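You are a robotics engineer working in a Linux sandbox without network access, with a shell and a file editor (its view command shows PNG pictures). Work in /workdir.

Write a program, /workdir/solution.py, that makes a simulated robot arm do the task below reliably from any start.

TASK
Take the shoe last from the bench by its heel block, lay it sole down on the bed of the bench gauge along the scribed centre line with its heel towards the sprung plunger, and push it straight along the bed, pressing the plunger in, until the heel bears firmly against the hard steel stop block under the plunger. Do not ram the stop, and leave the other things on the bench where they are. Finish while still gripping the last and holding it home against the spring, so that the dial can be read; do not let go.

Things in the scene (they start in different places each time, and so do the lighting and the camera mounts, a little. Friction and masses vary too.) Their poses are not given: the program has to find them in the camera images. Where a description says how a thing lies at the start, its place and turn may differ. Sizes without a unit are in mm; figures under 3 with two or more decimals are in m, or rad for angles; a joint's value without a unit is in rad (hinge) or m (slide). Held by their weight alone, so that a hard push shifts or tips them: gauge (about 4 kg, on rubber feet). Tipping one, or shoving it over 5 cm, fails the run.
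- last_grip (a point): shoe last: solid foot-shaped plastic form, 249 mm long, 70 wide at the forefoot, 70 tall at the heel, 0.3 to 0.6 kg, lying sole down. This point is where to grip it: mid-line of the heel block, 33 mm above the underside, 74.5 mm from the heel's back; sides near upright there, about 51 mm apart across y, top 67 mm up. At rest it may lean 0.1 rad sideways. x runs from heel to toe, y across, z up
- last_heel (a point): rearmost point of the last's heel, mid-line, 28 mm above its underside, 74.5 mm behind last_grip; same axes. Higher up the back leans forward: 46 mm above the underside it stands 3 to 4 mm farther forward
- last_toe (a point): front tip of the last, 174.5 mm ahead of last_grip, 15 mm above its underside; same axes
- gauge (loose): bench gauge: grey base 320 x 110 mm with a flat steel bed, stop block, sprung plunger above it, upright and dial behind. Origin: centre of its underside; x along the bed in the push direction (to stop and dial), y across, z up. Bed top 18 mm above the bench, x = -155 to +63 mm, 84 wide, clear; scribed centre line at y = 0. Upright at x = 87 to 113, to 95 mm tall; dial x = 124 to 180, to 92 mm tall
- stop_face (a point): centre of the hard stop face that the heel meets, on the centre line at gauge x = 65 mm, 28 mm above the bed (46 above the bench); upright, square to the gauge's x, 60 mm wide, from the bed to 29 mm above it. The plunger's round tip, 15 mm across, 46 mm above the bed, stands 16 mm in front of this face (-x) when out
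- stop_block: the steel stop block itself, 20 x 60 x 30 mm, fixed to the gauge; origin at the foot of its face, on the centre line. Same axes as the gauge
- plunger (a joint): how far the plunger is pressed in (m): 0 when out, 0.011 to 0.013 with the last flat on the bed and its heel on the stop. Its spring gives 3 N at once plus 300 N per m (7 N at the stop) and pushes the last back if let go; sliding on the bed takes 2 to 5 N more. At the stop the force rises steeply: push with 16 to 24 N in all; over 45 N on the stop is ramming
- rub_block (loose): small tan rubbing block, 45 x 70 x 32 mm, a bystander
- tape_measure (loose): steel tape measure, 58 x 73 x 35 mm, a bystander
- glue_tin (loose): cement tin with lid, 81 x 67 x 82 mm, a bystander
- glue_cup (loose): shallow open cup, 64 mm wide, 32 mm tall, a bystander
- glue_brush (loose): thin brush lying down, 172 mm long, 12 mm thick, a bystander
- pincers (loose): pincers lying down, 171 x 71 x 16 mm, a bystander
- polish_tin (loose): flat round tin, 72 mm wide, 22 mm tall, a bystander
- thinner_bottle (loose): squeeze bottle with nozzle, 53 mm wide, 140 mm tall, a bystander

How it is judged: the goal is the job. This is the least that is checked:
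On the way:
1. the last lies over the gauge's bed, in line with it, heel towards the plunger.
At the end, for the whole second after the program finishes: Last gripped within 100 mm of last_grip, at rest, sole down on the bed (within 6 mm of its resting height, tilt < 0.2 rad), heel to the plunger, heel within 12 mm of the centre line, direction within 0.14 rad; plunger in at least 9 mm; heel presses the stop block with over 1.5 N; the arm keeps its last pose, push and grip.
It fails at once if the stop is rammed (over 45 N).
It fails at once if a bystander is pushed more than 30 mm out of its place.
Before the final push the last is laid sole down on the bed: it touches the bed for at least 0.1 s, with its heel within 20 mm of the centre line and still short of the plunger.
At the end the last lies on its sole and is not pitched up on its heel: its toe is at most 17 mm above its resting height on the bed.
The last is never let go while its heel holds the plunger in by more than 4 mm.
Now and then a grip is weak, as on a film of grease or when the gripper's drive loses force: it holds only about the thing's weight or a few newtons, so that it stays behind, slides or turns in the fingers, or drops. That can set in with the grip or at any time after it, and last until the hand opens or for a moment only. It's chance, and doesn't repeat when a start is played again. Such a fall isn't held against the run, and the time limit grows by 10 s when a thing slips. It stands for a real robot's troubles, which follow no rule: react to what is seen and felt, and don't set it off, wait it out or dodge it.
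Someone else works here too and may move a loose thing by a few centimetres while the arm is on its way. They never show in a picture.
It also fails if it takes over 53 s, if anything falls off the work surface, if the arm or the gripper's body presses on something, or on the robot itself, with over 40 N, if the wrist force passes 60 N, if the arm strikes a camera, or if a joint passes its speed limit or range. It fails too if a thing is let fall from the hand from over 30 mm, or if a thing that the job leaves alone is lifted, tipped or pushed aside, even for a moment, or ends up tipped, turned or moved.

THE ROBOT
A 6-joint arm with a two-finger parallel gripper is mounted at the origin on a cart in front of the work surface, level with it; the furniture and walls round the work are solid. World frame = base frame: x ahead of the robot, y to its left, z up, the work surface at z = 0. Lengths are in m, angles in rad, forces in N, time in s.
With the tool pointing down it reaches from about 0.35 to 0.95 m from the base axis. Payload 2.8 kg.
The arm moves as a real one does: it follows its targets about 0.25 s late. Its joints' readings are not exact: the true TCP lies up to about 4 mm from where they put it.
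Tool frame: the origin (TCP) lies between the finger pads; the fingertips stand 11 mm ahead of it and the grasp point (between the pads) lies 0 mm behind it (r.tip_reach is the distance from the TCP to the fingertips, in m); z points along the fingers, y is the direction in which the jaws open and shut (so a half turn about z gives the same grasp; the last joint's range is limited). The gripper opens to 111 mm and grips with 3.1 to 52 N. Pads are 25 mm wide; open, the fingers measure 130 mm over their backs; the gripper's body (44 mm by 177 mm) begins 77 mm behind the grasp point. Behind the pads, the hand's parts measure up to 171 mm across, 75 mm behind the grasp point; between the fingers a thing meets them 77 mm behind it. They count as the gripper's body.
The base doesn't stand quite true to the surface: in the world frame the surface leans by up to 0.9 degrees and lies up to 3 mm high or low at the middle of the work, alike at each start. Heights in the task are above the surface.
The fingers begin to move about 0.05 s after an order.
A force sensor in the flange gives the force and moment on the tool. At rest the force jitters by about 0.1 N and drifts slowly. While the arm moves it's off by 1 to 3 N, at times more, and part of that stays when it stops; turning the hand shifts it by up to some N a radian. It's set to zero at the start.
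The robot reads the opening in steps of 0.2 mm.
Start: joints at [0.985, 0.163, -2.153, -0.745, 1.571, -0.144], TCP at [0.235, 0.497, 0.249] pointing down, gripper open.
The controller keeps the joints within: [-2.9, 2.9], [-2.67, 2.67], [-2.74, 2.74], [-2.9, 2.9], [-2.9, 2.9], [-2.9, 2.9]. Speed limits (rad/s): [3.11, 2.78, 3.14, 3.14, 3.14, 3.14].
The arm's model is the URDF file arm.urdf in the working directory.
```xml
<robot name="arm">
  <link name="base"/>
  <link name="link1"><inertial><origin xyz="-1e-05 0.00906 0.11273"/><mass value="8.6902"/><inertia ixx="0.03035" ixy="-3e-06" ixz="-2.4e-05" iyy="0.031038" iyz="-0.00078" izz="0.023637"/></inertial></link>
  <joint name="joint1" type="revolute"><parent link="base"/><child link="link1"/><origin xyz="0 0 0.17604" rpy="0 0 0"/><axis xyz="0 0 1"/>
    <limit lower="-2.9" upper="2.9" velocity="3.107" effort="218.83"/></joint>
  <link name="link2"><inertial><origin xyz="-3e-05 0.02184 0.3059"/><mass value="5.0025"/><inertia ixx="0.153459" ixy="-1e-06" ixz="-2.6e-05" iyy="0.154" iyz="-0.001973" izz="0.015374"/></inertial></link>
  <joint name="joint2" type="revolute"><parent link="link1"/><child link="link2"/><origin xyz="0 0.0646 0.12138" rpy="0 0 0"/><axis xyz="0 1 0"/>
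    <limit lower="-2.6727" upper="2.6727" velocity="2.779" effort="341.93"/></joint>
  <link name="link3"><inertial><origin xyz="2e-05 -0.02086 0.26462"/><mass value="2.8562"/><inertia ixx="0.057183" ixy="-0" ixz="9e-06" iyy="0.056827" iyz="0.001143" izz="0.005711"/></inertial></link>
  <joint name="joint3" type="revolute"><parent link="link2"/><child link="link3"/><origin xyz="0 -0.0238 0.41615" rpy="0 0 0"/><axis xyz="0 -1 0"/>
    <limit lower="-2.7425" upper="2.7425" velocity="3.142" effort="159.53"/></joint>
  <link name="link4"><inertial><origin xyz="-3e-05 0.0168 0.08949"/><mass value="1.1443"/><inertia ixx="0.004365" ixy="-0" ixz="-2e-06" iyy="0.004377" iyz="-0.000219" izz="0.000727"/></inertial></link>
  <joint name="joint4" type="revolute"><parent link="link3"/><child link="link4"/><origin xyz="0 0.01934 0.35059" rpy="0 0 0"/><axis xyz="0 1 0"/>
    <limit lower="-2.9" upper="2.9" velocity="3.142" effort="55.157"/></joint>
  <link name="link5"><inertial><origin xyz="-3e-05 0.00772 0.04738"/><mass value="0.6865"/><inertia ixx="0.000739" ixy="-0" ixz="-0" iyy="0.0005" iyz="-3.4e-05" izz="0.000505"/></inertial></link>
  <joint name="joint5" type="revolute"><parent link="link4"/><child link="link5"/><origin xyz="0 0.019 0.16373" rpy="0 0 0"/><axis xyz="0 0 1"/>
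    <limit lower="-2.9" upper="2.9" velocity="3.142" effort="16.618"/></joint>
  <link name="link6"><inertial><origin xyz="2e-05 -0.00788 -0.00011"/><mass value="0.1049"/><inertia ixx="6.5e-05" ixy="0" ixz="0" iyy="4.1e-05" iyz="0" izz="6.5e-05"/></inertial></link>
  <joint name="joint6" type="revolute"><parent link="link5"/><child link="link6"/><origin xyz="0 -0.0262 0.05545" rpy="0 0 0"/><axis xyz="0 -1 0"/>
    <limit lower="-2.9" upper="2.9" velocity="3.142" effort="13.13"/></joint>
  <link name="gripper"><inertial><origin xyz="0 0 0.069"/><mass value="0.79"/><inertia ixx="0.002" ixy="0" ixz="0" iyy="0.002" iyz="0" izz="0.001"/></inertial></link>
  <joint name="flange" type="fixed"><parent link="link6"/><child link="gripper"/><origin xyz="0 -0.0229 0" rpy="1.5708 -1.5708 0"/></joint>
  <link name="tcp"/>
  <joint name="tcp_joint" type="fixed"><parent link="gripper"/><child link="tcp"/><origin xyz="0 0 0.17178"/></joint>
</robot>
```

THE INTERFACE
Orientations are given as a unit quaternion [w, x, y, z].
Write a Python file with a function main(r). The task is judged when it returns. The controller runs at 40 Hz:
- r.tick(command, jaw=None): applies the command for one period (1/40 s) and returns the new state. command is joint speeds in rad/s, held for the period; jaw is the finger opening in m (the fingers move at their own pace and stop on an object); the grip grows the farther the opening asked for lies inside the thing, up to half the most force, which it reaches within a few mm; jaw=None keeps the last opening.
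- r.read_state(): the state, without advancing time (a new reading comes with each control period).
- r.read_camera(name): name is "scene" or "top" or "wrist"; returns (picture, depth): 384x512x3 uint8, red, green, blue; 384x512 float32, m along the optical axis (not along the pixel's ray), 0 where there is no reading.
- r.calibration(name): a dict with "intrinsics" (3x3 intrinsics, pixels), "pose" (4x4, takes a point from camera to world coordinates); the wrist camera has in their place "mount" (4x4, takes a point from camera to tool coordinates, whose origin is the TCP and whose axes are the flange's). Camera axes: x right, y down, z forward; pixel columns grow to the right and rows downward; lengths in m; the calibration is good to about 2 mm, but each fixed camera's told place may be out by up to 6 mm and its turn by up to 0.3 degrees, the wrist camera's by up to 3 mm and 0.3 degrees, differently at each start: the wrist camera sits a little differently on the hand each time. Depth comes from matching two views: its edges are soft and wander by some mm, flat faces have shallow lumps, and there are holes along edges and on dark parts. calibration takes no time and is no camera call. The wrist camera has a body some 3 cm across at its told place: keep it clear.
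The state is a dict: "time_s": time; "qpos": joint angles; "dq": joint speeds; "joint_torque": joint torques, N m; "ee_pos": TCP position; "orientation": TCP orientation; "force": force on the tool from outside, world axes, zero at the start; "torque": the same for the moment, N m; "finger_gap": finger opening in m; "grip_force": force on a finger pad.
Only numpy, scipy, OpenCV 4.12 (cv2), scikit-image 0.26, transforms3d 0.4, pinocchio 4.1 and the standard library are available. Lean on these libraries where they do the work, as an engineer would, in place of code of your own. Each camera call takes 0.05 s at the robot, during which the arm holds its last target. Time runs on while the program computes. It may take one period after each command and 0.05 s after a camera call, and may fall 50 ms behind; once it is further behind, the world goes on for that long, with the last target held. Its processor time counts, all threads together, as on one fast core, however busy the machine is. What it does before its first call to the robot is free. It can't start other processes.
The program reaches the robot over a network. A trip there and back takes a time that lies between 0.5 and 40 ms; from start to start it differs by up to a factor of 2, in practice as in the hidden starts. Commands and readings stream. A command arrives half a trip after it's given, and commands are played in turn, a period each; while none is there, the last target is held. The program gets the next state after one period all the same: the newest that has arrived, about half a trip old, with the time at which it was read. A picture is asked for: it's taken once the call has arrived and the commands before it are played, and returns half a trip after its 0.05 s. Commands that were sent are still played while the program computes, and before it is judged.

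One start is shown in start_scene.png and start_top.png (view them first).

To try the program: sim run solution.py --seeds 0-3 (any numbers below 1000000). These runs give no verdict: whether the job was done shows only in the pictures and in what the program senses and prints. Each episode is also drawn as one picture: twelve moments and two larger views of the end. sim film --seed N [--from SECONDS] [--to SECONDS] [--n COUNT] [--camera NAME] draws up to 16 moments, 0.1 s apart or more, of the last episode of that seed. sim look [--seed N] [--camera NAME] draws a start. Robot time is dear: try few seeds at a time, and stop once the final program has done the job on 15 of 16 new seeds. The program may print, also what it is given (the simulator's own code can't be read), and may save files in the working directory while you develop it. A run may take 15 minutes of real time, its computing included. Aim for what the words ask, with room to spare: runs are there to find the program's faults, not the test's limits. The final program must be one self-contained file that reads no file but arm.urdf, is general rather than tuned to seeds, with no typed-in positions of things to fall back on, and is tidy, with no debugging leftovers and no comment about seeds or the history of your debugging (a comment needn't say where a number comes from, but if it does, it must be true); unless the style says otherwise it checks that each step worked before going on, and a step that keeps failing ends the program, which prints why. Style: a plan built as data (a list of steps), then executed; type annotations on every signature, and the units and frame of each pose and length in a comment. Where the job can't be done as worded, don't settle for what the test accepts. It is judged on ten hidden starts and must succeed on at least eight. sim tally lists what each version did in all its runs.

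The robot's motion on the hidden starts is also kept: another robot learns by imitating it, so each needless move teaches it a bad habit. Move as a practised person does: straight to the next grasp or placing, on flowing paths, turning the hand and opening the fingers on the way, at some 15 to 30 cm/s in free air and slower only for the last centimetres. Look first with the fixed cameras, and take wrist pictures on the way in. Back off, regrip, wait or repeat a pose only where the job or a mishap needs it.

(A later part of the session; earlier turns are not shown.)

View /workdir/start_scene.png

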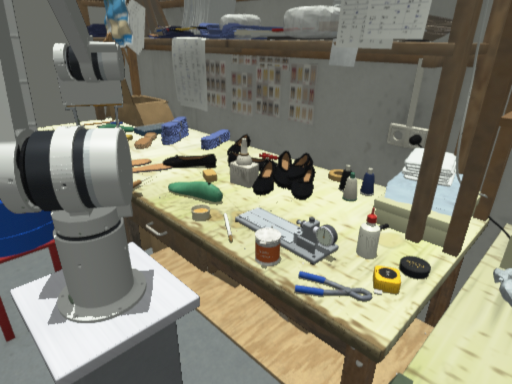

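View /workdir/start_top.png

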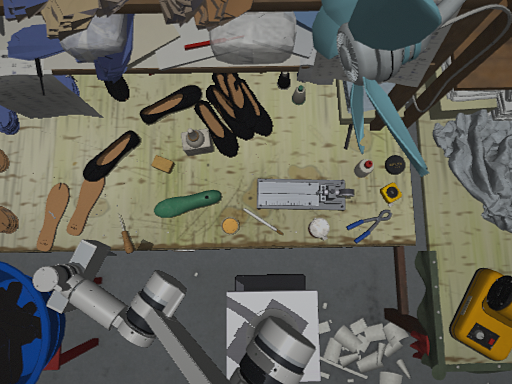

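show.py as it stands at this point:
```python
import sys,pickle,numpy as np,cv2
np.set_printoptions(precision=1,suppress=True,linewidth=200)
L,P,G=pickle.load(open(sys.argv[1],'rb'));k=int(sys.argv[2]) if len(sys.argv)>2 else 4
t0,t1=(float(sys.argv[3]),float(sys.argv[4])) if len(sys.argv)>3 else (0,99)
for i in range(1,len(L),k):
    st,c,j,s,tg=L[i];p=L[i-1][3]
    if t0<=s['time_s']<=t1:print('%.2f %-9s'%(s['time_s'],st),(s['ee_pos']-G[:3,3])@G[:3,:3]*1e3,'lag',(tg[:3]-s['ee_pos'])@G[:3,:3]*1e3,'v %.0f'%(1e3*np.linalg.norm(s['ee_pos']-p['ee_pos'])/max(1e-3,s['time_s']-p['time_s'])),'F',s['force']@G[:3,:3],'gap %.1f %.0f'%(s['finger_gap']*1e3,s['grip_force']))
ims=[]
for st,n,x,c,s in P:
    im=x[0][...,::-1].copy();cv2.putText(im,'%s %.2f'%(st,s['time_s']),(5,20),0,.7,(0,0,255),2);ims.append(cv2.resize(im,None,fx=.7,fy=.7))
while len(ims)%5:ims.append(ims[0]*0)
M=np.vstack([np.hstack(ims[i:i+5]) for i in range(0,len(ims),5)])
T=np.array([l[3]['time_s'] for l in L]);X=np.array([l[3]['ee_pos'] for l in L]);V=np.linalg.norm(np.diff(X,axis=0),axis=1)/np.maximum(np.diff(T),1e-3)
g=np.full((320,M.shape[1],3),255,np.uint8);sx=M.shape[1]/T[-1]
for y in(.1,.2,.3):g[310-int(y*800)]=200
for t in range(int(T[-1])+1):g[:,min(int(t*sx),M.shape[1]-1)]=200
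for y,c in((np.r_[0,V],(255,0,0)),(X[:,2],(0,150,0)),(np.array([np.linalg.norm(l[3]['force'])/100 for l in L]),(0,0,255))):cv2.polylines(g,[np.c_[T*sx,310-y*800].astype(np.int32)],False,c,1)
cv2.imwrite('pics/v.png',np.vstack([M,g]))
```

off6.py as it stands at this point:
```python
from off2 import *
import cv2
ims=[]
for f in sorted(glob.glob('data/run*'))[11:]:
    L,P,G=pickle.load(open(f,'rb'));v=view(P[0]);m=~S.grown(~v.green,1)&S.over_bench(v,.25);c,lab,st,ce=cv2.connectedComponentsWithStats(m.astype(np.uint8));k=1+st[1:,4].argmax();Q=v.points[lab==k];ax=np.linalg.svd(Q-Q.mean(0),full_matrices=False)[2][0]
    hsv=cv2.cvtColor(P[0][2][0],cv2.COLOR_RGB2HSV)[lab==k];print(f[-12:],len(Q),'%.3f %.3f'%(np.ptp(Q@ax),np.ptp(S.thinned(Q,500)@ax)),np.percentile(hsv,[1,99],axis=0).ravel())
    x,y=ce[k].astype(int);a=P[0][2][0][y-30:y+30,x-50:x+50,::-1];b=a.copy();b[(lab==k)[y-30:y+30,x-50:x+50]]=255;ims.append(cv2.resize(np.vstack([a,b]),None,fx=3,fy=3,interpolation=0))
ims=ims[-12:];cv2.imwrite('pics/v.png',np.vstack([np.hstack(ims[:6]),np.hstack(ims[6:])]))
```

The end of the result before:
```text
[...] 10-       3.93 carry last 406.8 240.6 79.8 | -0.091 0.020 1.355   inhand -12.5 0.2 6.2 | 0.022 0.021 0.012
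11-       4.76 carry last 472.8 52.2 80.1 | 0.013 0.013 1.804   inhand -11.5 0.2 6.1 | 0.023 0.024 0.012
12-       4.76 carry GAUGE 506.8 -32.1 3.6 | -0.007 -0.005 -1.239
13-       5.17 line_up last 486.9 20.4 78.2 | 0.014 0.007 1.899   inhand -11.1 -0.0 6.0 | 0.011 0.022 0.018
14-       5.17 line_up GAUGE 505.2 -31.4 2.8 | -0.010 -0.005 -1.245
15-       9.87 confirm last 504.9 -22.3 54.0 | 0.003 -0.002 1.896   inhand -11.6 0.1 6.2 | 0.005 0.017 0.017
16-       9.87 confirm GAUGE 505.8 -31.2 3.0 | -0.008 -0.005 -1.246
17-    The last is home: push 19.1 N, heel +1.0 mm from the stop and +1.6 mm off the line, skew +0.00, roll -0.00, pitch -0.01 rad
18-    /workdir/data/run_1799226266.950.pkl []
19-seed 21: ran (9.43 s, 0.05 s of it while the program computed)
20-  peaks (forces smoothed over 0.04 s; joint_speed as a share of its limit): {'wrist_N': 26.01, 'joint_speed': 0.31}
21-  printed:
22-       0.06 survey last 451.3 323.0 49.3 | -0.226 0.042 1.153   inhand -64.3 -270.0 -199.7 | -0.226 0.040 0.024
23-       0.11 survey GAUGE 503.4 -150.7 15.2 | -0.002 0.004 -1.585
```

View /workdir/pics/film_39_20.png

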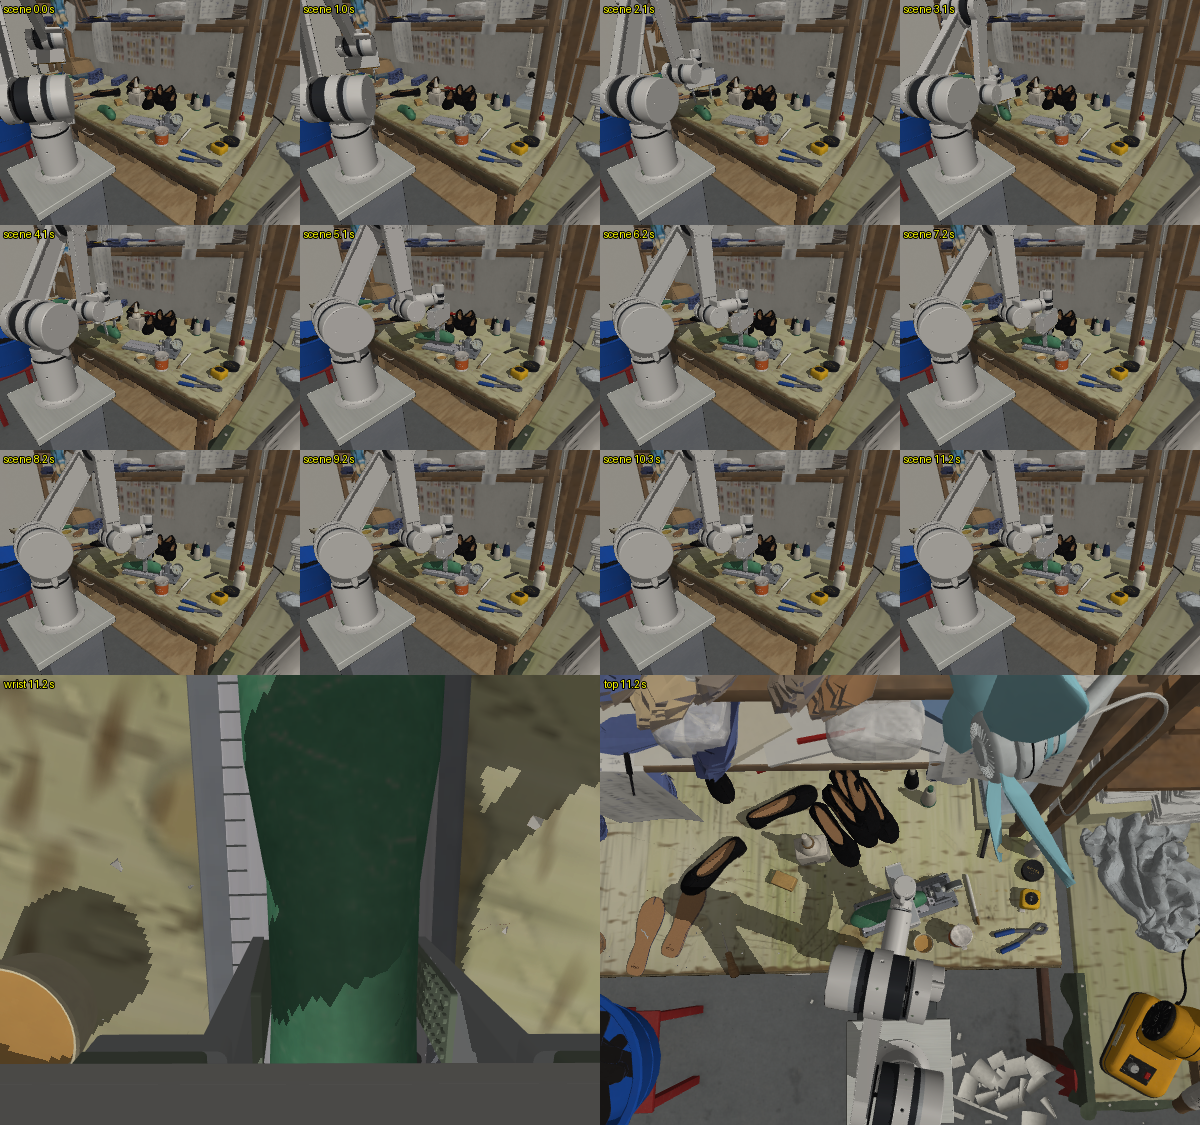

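```bash
cd /workdir && cat > cmp.py <<'E'
import re,pickle,cv2,numpy as np
t=open('out.txt').read();ims=[]
for s,f in zip(re.findall(r'seed (\d+): ran',t),re.findall(r'/workdir/data/run_\S+',t)):
    L,P,G=pickle.load(open(f,'rb'));a=cv2.resize(P[0][2][0][...,::-1],(600,450));b=cv2.imread(f'pics/film_39_{s}.png')[675:,600:]
    m=cv2.addWeighted(a,.5,b,.5,0)[90:330,100:520];m=cv2.resize(m,None,fx=1.5,fy=1.5);cv2.putText(m,s,(5,25),0,1,(0,0,255),2);ims.append(m)
cv2.imwrite('pics/v.png',np.vstack([np.hstack(ims[i:i+3]) for i in range(0,12,3)]))
E
python cmp.py
```

View /workdir/pics/v.png

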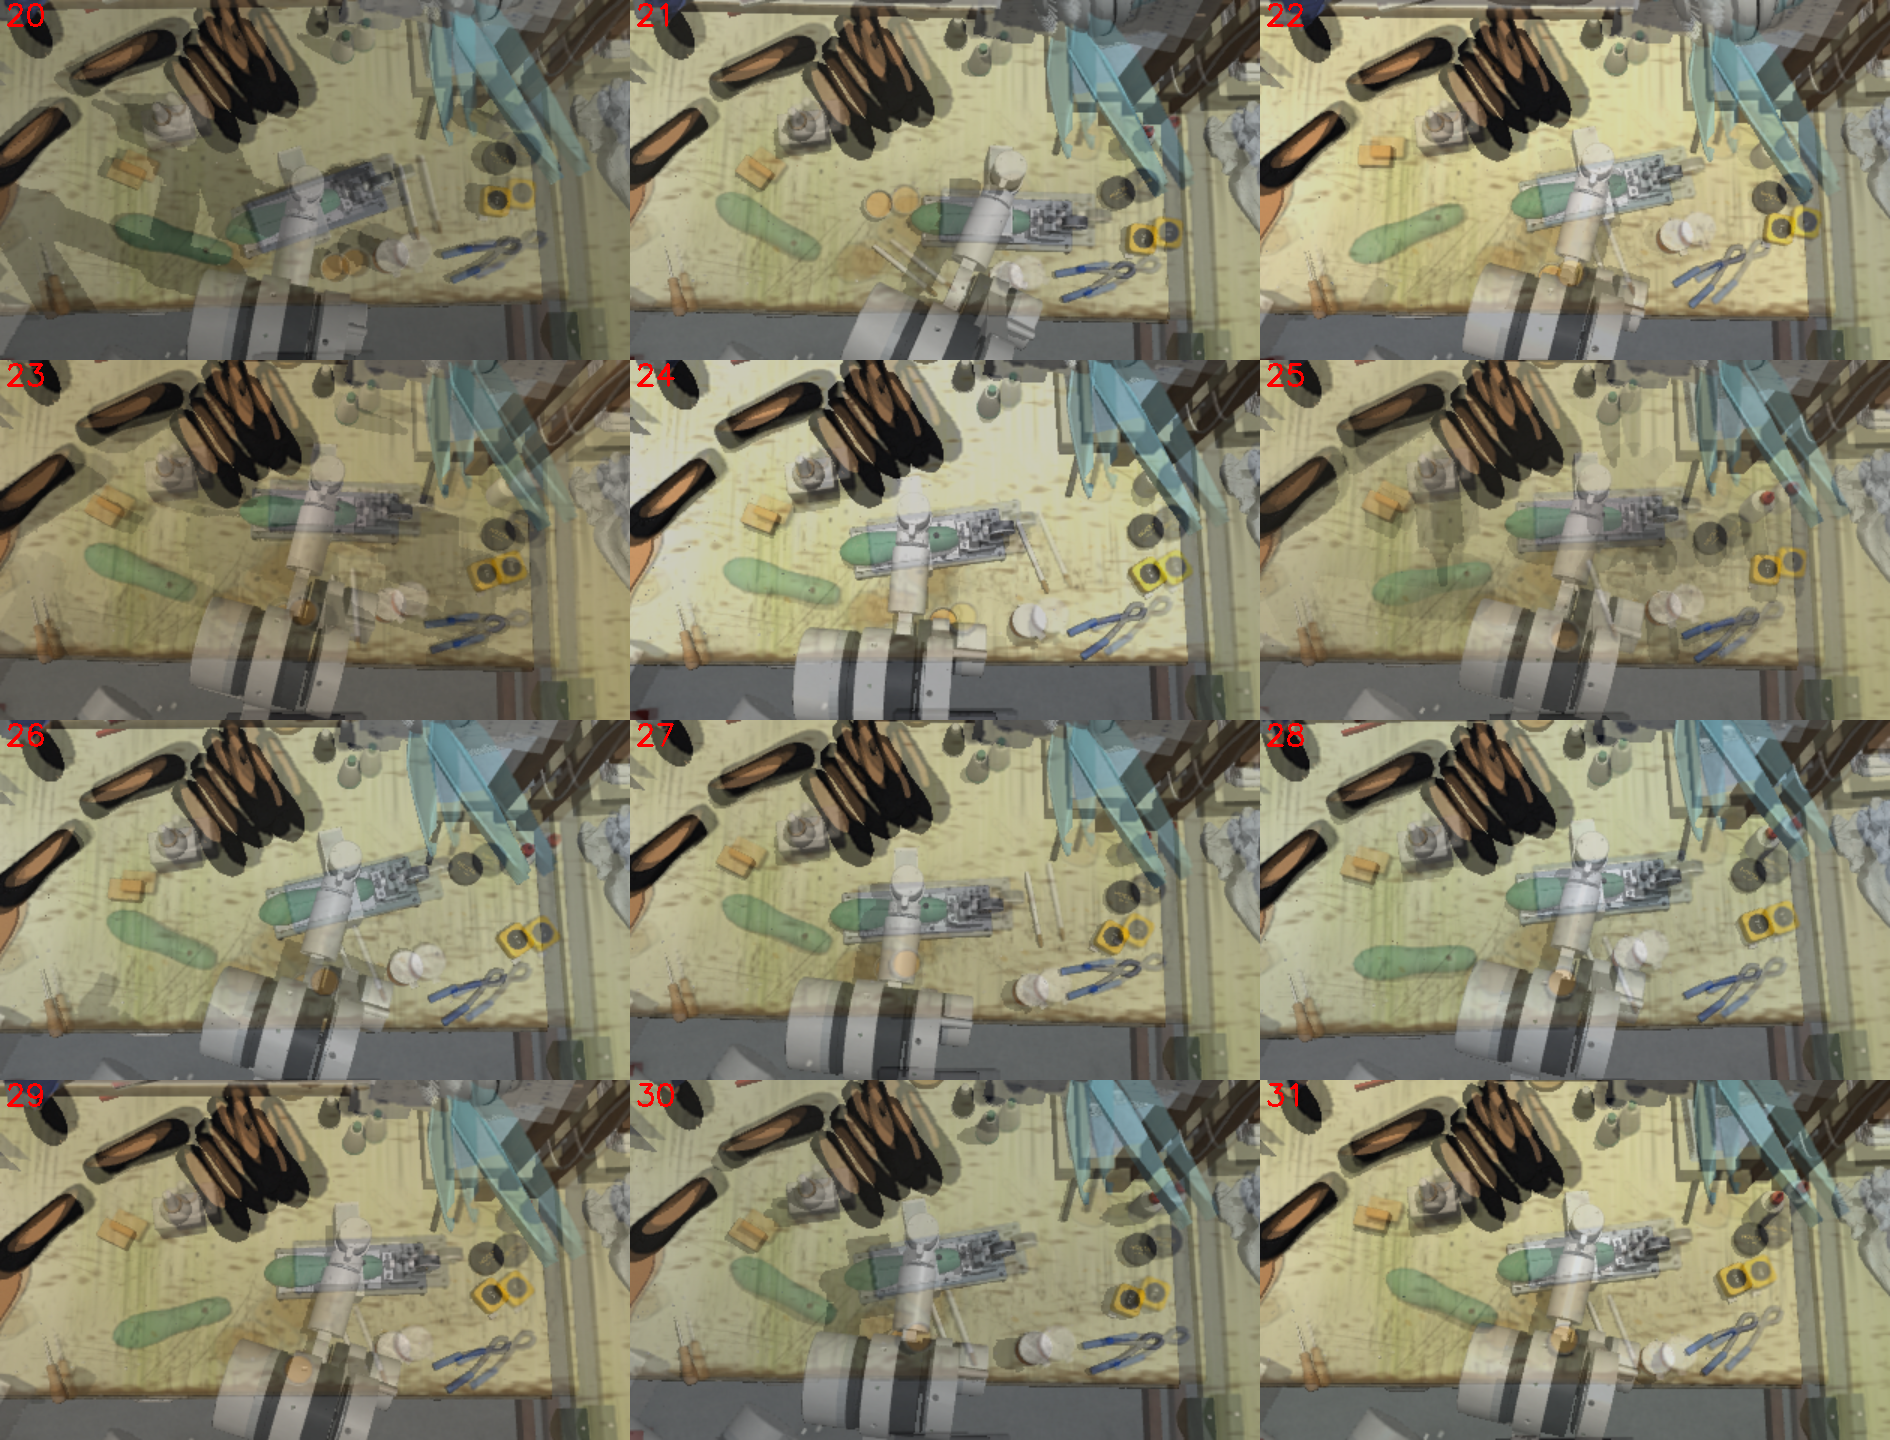

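```bash
cd /workdir && grep -A18 "^seed 21: " out.txt | cut -c1-200; f=$(grep -A18 "^seed 21: " out.txt | grep -o "/workdir/data/run_[0-9.]*pkl"); python show.py $f 3 3.0 7.5; python - <<E
import cv2,numpy as np
a=cv2.imread('pics/film_39_21.png');cv2.imwrite('pics/v2.png',a)
E
```

View /workdir/pics/v.png

View /workdir/pics/film_39_21.png

```text
seed 21: ran (9.43 s, 0.05 s of it while the program computed)
  peaks (forces smoothed over 0.04 s; joint_speed as a share of its limit): {'wrist_N': 26.01, 'joint_speed': 0.31}
  printed:
       0.06 survey last 451.3 323.0 49.3 | -0.226 0.042 1.153   inhand -64.3 -270.0 -199.7 | -0.226 0.040 0.024
       0.11 survey GAUGE 503.4 -150.7 15.2 | -0.002 0.004 -1.585
       1.35 approach last 441.5 317.1 37.0 | -0.122 -0.001 1.110   inhand -47.1 -100.6 -144.9 | -0.121 0.001 -0.034
       1.67 approach last 441.6 316.2 36.4 | -0.125 0.002 1.119   inhand -31.3 -33.5 -110.5 | -0.119 0.003 -0.026
       2.51 grip GAUGE 503.1 -149.9 15.0 | -0.003 0.004 -1.591
       2.58 grip last 440.4 317.0 35.7 | -0.111 0.002 1.112   inhand -8.2 2.3 5.7 | 0.006 -0.009 -0.003
       3.72 carry last 448.9 306.2 97.6 | -0.081 0.008 1.158   inhand -11.5 0.0 5.0 | 0.050 0.015 0.013
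       5.23 carry last 494.9 -55.9 94.5 | -0.180 0.014 1.522   inhand -12.8 1.2 0.7 | -0.170 0.028 0.016
       5.23 carry GAUGE 499.4 -154.8 3.3 | -0.002 -0.003 -1.584
       5.62 line_up last 498.5 -93.8 83.7 | -0.074 0.003 1.554   inhand -12.7 1.4 0.6 | -0.163 0.026 0.013
       5.62 line_up GAUGE 499.4 -154.0 2.5 | -0.007 -0.002 -1.578
       8.09 confirm last 500.6 -144.1 53.8 | -0.012 -0.006 1.562   inhand -13.1 1.5 1.0 | -0.179 0.021 0.011
       8.09 confirm GAUGE 500.1 -154.0 3.0 | -0.003 -0.003 -1.577
    The last is home: push 20.9 N, heel -0.4 mm from the stop and +0.2 mm off the line, skew -0.00, roll -0.01, pitch -0.01 rad
    /workdir/data/run_1799226265.564.pkl []
seed 22: ran (9.37 s, 0.05 s of it while the program computed)
3.05 carry     [-482.1  -53.2   29.4] lag [ 0.7 -0.2 11.8] v 0 F [ 1.5 -1.   5. ] gap 51.5 26
3.12 carry     [-482.2  -53.2   29.6] lag [ 0.7 -0.3 22.2] v 5 F [-0.1  0.6 -0.4] gap 51.5 26
3.20 carry     [-481.8  -53.9   30.6] lag [ 1.5  0.5 32.9] v 30 F [ 0.4  0.3 -4. ] gap 51.5 26
3.27 carry     [-482.3  -53.    37.1] lag [ 5.6  0.1 38. ] v 118 F [ 0.2  0.9 -4.2] gap 51.5 26
3.35 carry     [-483.4  -51.1   48.2] lag [12.3 -1.1 36.3] v 157 F [ 0.4  1.3 -3.2] gap 51.5 26
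3.42 carry     [-483.5  -50.9   60. ] lag [20.2 -0.2 30.7] v 157 F [-1.1  0.5 -4.2] gap 51.5 26
3.50 carry     [-482.   -51.    71.4] lag [28.6  1.1 21.1] v 153 F [-0.5 -0.6 -3.3] gap 51.5 26
3.58 carry     [-478.   -50.2   81.6] lag [36.3  1.9 11. ] v 142 F [-1.2  0.6 -3.2] gap 51.5 26
3.65 carry     [-471.3  -49.    89. ] lag [48.2  3.2  3.5] v 132 F [-0.9 -0.4 -2.4] gap 51.5 26
3.79 carry     [-451.1  -47.5   92.8] lag [55.3  5.4 -0.3] v 170 F [ 0.4  0.4 -3. ] gap 51.5 26
3.87 carry     [-439.   -47.1   91.8] lag [61.3  7.4  0.6] v 160 F [-0.8 -0.9 -3.9] gap 51.5 26
3.94 carry     [-424.8  -45.2   91.8] lag [66.5  8.   0.6] v 208 F [-1.4 -1.5 -2.1] gap 51.5 26
4.02 carry     [-407.8  -42.8   91.6] lag [69.9  8.3  0.7] v 235 F [-0.6 -1.  -2.7] gap 51.5 26
4.09 carry     [-389.7  -40.1   91.6] lag [72.8  8.4  0.6] v 249 F [ 1.2 -0.2 -2.5] gap 51.5 26
4.17 carry     [-370.6  -37.3   91.6] lag [75.2  8.5  0.6] v 260 F [ 0.   0.5 -2.4] gap 51.5 26
4.24 carry     [-350.8  -34.4   91.5] lag [77.1  8.4  0.6] v 271 F [-0.6  1.2 -3.5] gap 51.5 26
4.32 carry     [-330.2  -31.4   91.5] lag [78.3  8.4  0.6] v 280 F [-1.2  0.2 -3.1] gap 51.5 26
4.39 carry     [-309.   -28.4   91.4] lag [78.7  8.2  0.6] v 287 F [ 0.  -0.6 -3. ] gap 51.5 26
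4.47 carry     [-287.6  -25.2   91.5] lag [78.3  7.8  0.5] v 291 F [ 0.3 -0.7 -6.4] gap 50.3 26
4.54 carry     [-266.1  -21.2   92.6] lag [77.1  6.4 -0.7] v 290 F [ 0.3  0.4 -2.6] gap 50.1 26
4.62 carry     [-244.7  -17.    93.9] lag [74.9  4.8 -2. ] v 290 F [-1.4 -0.3 -1.9] gap 50.1 26
4.69 carry     [-223.5  -14.7   93.5] lag [71.9  4.9 -1.7] v 281 F [-0.8 -0.5 -4. ] gap 50.1 26
4.77 carry     [-203.1  -14.    92.5] lag [68.3  6.4 -0.7] v 269 F [-0.   0.6 -1.7] gap 50.1 26
4.84 carry     [-183.8  -13.7   91.2] lag [64.1  8.2  0.5] v 254 F [ 0.5  0.2 -2.3] gap 50.1 26
4.92 carry     [-165.3  -11.4   91.1] lag [59.2  7.7  0.6] v 244 F [-1.7 -1.  -1.9] gap 50.1 26
4.99 carry     [-148.1   -8.9   91.2] lag [53.6  6.7  0.4] v 226 F [ 0.4  0.4 -2.3] gap 50.1 26
5.07 carry     [-132.3   -6.8   91.2] lag [47.5  5.9  0.4] v 205 F [-1.1  0.3 -2.9] gap 50.1 26
5.14 carry     [-118.1   -5.    91.2] lag [41.   5.1  0.4] v 183 F [-1.8  0.7 -2.6] gap 50.1 26
5.28 carry     [-96.2  -2.1  91.1] lag [28.4  2.7 -3.4] v 138 F [ 0.1  0.2 -3.6] gap 50.1 26
5.36 carry     [-87.6  -1.1  91. ] lag [ 21.8   0.7 -10.3] v 103 F [-0.5  0.8 -1.9] gap 50.1 26
5.43 carry     [-81.5  -0.9  88.7] lag [ 16.5  -0.3 -16.5] v 82 F [-1.8 -0.4 -1. ] gap 50.1 26
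5.51 carry     [-76.2  -1.   84.7] lag [ 11.2  -0.4 -20.2] v 87 F [-1.2 -1.  -2.9] gap 50.1 26
5.65 lay_down  [-70.1   1.5  78.2] lag [  5.6  -2.8 -20.1] v 58 F [-1.1 -0.2 -2.6] gap 50.1 26
5.72 lay_down  [-68.5   2.5  74.7] lag [  4.8  -3.8 -20. ] v 61 F [-0.5  0.6 -2. ] gap 50.1 26
5.80 lay_down  [-67.9   1.5  69. ] lag [  5.1  -2.9 -17.7] v 83 F [ 0.2  0.6 -2.7] gap 50.1 26
5.88 lay_down  [-67.    0.3  63.1] lag [  5.2  -1.7 -14.1] v 81 F [-0.2  0.2 -3.1] gap 50.1 26
5.95 lay_down  [-65.8  -0.8  57.7] lag [ 5.1 -0.6 -9.5] v 73 F [-0.1 -0.7 -0.5] gap 50.1 26
6.03 lay_down  [-64.5  -2.   53. ] lag [ 5.   0.6 -5.1] v 62 F [-0.3 -0.9 -0.6] gap 50.1 26
6.10 push_home [-62.8  -1.2  51.1] lag [ 4.7 -0.2 -3.3] v 32 F [-1.2  0.8  0.7] gap 50.1 26
6.17 push_home [-61.7  -0.9  50. ] lag [ 5.8 -0.5 -2.2] v 26 F [-4.7 -4.8 24.7] gap 50.1 26
6.25 push_home [-60.5   0.1  50. ] lag [ 7.8 -1.3 -2.1] v 19 F [-5.4 -3.2 23.9] gap 50.1 26
6.33 push_home [-59.1   0.6  50. ] lag [10.2 -1.5 -2. ] v 21 F [-5.9 -2.  22.9] gap 50.1 26
6.40 push_home [-57.1   0.9  50. ] lag [12.  -1.6 -1.9] v 30 F [-6.2 -1.4 22.3] gap 50.1 26
6.47 push_home [-54.2   1.1  50.1] lag [12.9 -1.6 -1.8] v 41 F [-5.2 -0.4 20. ] gap 50.1 26
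6.55 push_home [-50.8   1.3  50.1] lag [13.4 -1.7 -1.8] v 47 F [-4.7  0.3 17.5] gap 50.1 26
6.62 push_home [-47.2   1.3  50. ] lag [13.5 -1.7 -1.7] v 49 F [-4.4 -0.7 13.1] gap 50.1 26
6.70 push_home [-43.5   1.5  50. ] lag [13.4 -1.9 -1.7] v 52 F [-3.3 -0.5 11.6] gap 50.1 26
6.78 push_home [-39.6   1.6  50. ] lag [12.1 -2.  -1.7] v 51 F [-3.2 -0.8  8.2] gap 50.1 26
6.85 push_home [-35.7   1.7  50. ] lag [10.  -2.1 -1.8] v 50 F [-2.9 -0.4  6.5] gap 50.1 26
6.92 push_home [-32.7   1.8  50. ] lag [ 8.2 -2.2 -1.7] v 38 F [-7.  -1.   6.9] gap 50.1 26
7.00 push_home [-30.3   1.8  49.9] lag [ 6.9 -2.2 -1.7] v 30 F [-8.5 -1.2  9.6] gap 50.1 26
7.08 push_home [-28.4   1.8  49.9] lag [ 5.8 -2.3 -1.7] v 23 F [-7.9 -1.4  9. ] gap 50.1 26
7.15 push_home [-26.9   1.8  49.9] lag [ 4.8 -2.3 -1.7] v 18 F [-9.1 -0.8  9.7] gap 50.1 26
7.22 push_home [-25.8   1.8  49.9] lag [ 4.  -2.3 -1.7] v 14 F [-9.7 -1.3 10.1] gap 50.1 26
7.30 push_home [-24.9   1.8  49.9] lag [ 3.5 -2.3 -1.7] v 11 F [-9.8 -1.   9.4] gap 50.1 26
7.38 push_home [-24.2   1.9  49.9] lag [ 3.3 -2.3 -1.7] v 8 F [-9.5 -1.5 10.5] gap 50.1 26
7.45 push_home [-23.7   1.9  49.9] lag [ 3.3 -2.3 -1.7] v 6 F [-9.8 -1.5 10.1] gap 50.1 26
```

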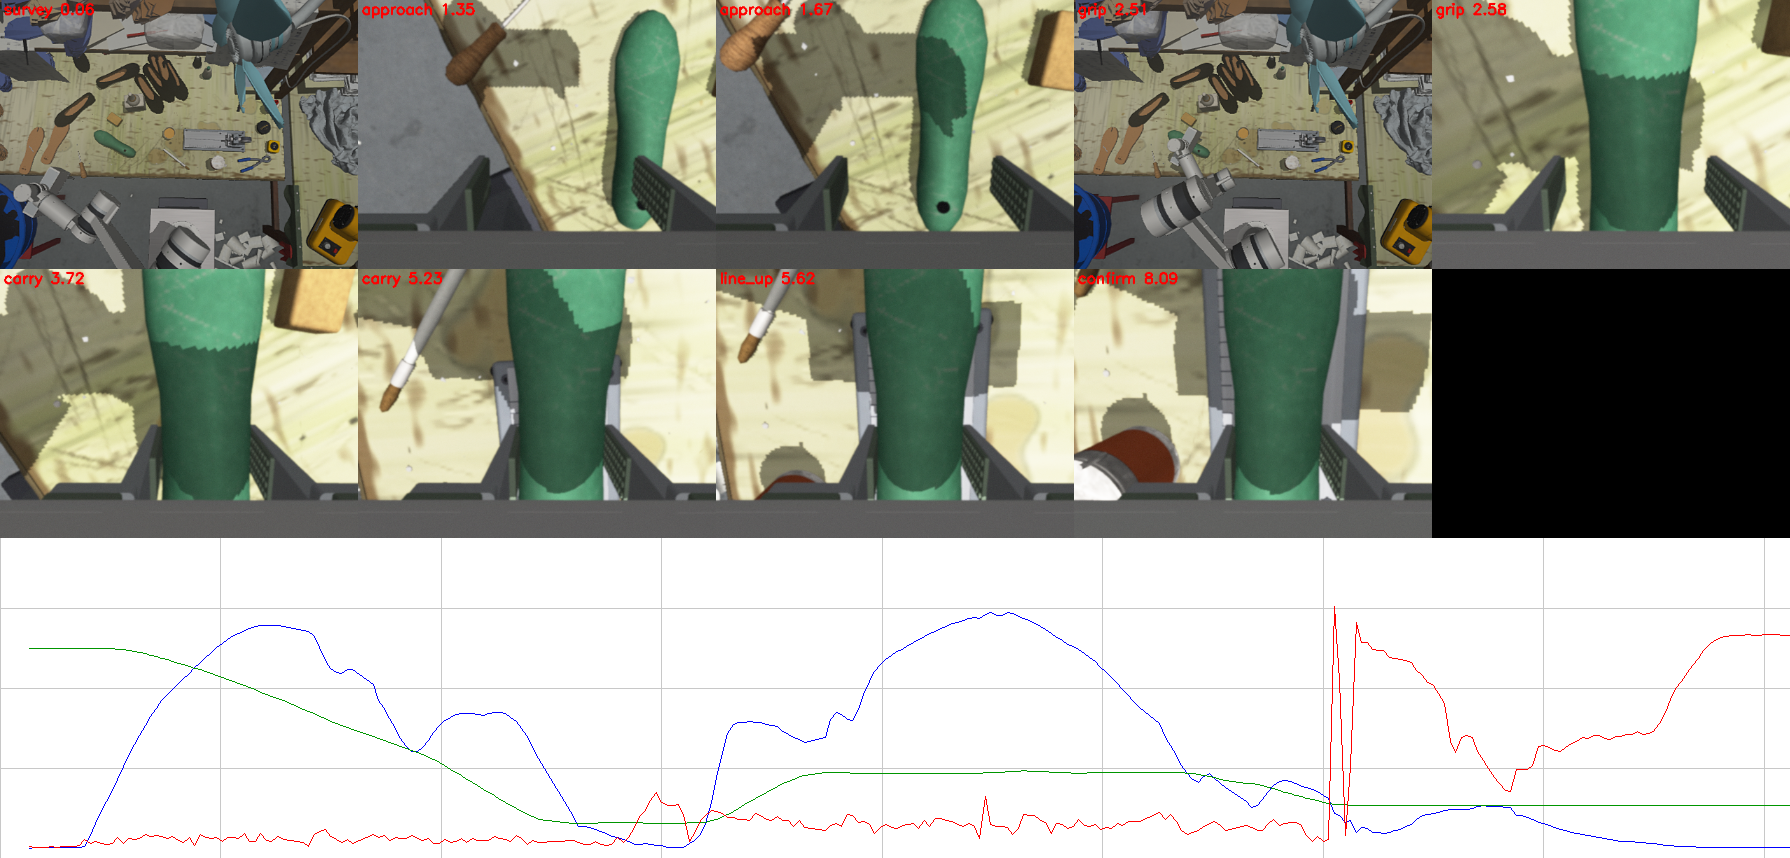

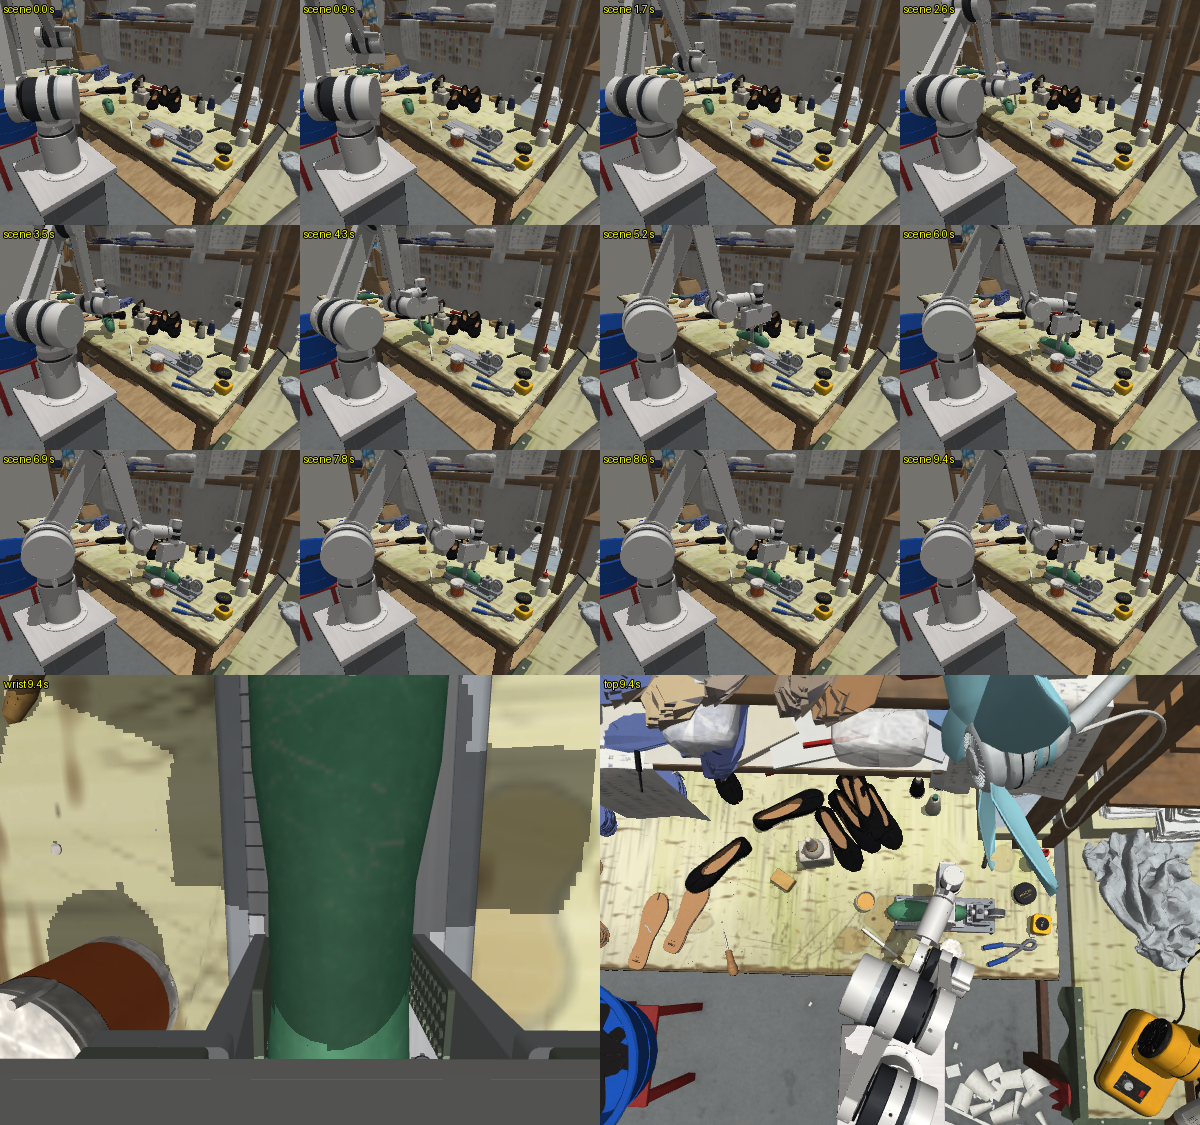

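```bash
cd /workdir && python - <<'E'
import pickle,numpy as np,cv2,re
np.set_printoptions(precision=2,suppress=True,linewidth=200)
L,P,G=pickle.load(open('data/run_1799226265.564.pkl','rb'))
for st,c,j,s,tg in L:
    if 4.3<s['time_s']<4.75:print('%.3f'%s['time_s'],(s['ee_pos']-G[:3,3])@G[:3,:3]*1e3,s['force']@G[:3,:3],s['torque']@G[:3,:3],s['finger_gap'],round(s['grip_force'],1),s['joint_torque'])
t=open('out.txt').read();ims=[]
sift=cv2.SIFT_create()
for s,f in zip(re.findall(r'seed (\d+): ran',t),re.findall(r'/workdir/data/run_\S+',t)):
    L,P,G=pickle.load(open(f,'rb'));a=cv2.resize(P[0][2][0][...,::-1],None,fx=2,fy=2);b=cv2.resize(cv2.imread(f'pics/film_39_{s}.png')[675:,600:],None,fx=2,fy=2)
    ka,da=sift.detectAndCompute(a,None);kb,db=sift.detectAndCompute(b,None)
    m=[x for x,y in cv2.BFMatcher().knnMatch(db,da,k=2) if x.distance<.75*y.distance and 150<ka[x.trainIdx].pt[1]<520]
    H,_=cv2.findHomography(np.float32([kb[x.queryIdx].pt for x in m]),np.float32([ka[x.trainIdx].pt for x in m]),cv2.RANSAC,2.)
    b=cv2.warpPerspective(b,H,(1024,768));g=lambda i:cv2.cvtColor(i,cv2.COLOR_BGR2GRAY)
    m=np.dstack([g(a),g(a),g(b)])[200:540,220:860].copy();cv2.putText(m,s,(5,25),0,1,(0,0,255),2);ims.append(m)
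cv2.imwrite('pics/v.png',np.vstack([np.hstack(ims[i:i+3]) for i in range(0,12,3)]))
E
```

View /workdir/pics/v.png

```text
4.317 [-330.16  -31.45   91.46] [-1.19  0.23 -3.08] [-0.13 -0.05 -0.01] 0.051471 25.9 [-25.51 -53.56  -3.16  -9.26   0.94  -0.95]
4.342 [-323.17  -30.44   91.44] [-1.93 -0.07 -2.18] [-0.14 -0.05 -0.01] 0.051471 25.9 [-25.34 -53.59  -3.06  -9.19   0.96  -0.95]
4.367 [-316.13  -29.44   91.41] [-0.85  1.09 -2.33] [-0.14 -0.06 -0.  ] 0.051471 25.9 [-25.14 -53.58  -2.98  -9.17   0.98  -0.96]
4.392 [-309.04  -28.42   91.38] [ 0.01 -0.56 -2.97] [-0.12 -0.06 -0.  ] 0.051471 25.9 [-24.9  -53.54  -2.88  -9.12   0.99  -0.94]
4.417 [-301.92  -27.4    91.37] [-0.78  0.51 -2.57] [-0.12 -0.07 -0.01] 0.051471 25.9 [-24.65 -53.49  -2.8   -9.1    0.98  -0.95]
4.442 [-294.82  -26.3    91.44] [0.2  0.72 0.87] [ 0.04 -0.03 -0.11] 0.050958 24.4 [-24.61 -53.21  -2.71  -8.54   0.83  -0.88]
4.467 [-287.61  -25.23   91.48] [ 0.31 -0.75 -6.45] [-0.35 -0.13 -0.  ] 0.050274000000000006 25.9 [-23.92 -53.19  -2.82  -7.6    1.04  -0.99]
4.492 [-280.38  -23.92   91.79] [ 1.05  2.36 -1.52] [-0.01 -0.16 -0.04] 0.050103 25.9 [-23.75 -53.5   -2.32  -6.29   1.13  -0.93]
4.517 [-273.25  -22.63   92.1 ] [-0.1   0.72 -2.64] [-0.13 -0.05 -0.03] 0.050103 25.9 [-23.45 -53.44  -2.    -4.64   0.99  -0.91]
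4.542 [-266.14  -21.21   92.55] [ 0.3   0.38 -2.6 ] [-0.15 -0.08  0.01] 0.050103 25.9 [-23.1  -53.06  -2.31  -2.63   0.96  -0.92]
4.567 [-258.97  -19.66   93.14] [-0.71 -0.35 -2.39] [-0.11 -0.09 -0.  ] 0.050103 25.9 [-22.75 -52.95  -2.11  -0.28   1.02  -0.91]
4.592 [-251.82  -18.18   93.65] [-0.81 -0.28 -1.48] [-0.05 -0.09 -0.02] 0.050103 25.9 [-22.37 -52.39  -2.44   0.48   1.03  -0.91]
4.617 [-244.68  -16.96   93.85] [-1.36 -0.32 -1.94] [-0.07 -0.1  -0.01] 0.050103 25.9 [-21.97 -51.86  -2.52   0.15   1.    -0.9 ]
4.642 [-237.57  -15.97   93.86] [-2.23  0.49 -3.54] [-0.05 -0.12 -0.03] 0.050103 25.9 [-21.58 -51.47  -1.38  -0.21   1.01  -0.9 ]
4.667 [-230.51  -15.23   93.72] [-1.56 -0.05 -3.77] [-0.06 -0.11 -0.03] 0.050103 25.9 [-21.14 -51.17   0.9   -0.37   1.03  -0.89]
4.692 [-223.52  -14.66   93.51] [-0.79 -0.49 -4.  ] [-0.05 -0.12 -0.02] 0.050103 25.9 [-20.75 -50.89   3.92  -0.38   1.04  -0.89]
4.717 [-216.61  -14.27   93.23] [-1.21 -0.72 -3.08] [-0.06 -0.11 -0.01] 0.050103 25.9 [-20.36 -50.64   7.59  -0.36   1.04  -0.89]
4.742 [-209.81  -14.05   92.88] [-1.01  0.72 -2.88] [-0.06 -0.12 -0.01] 0.050103 25.9 [-19.97 -50.37  11.89  -0.31   1.05  -0.88]
```

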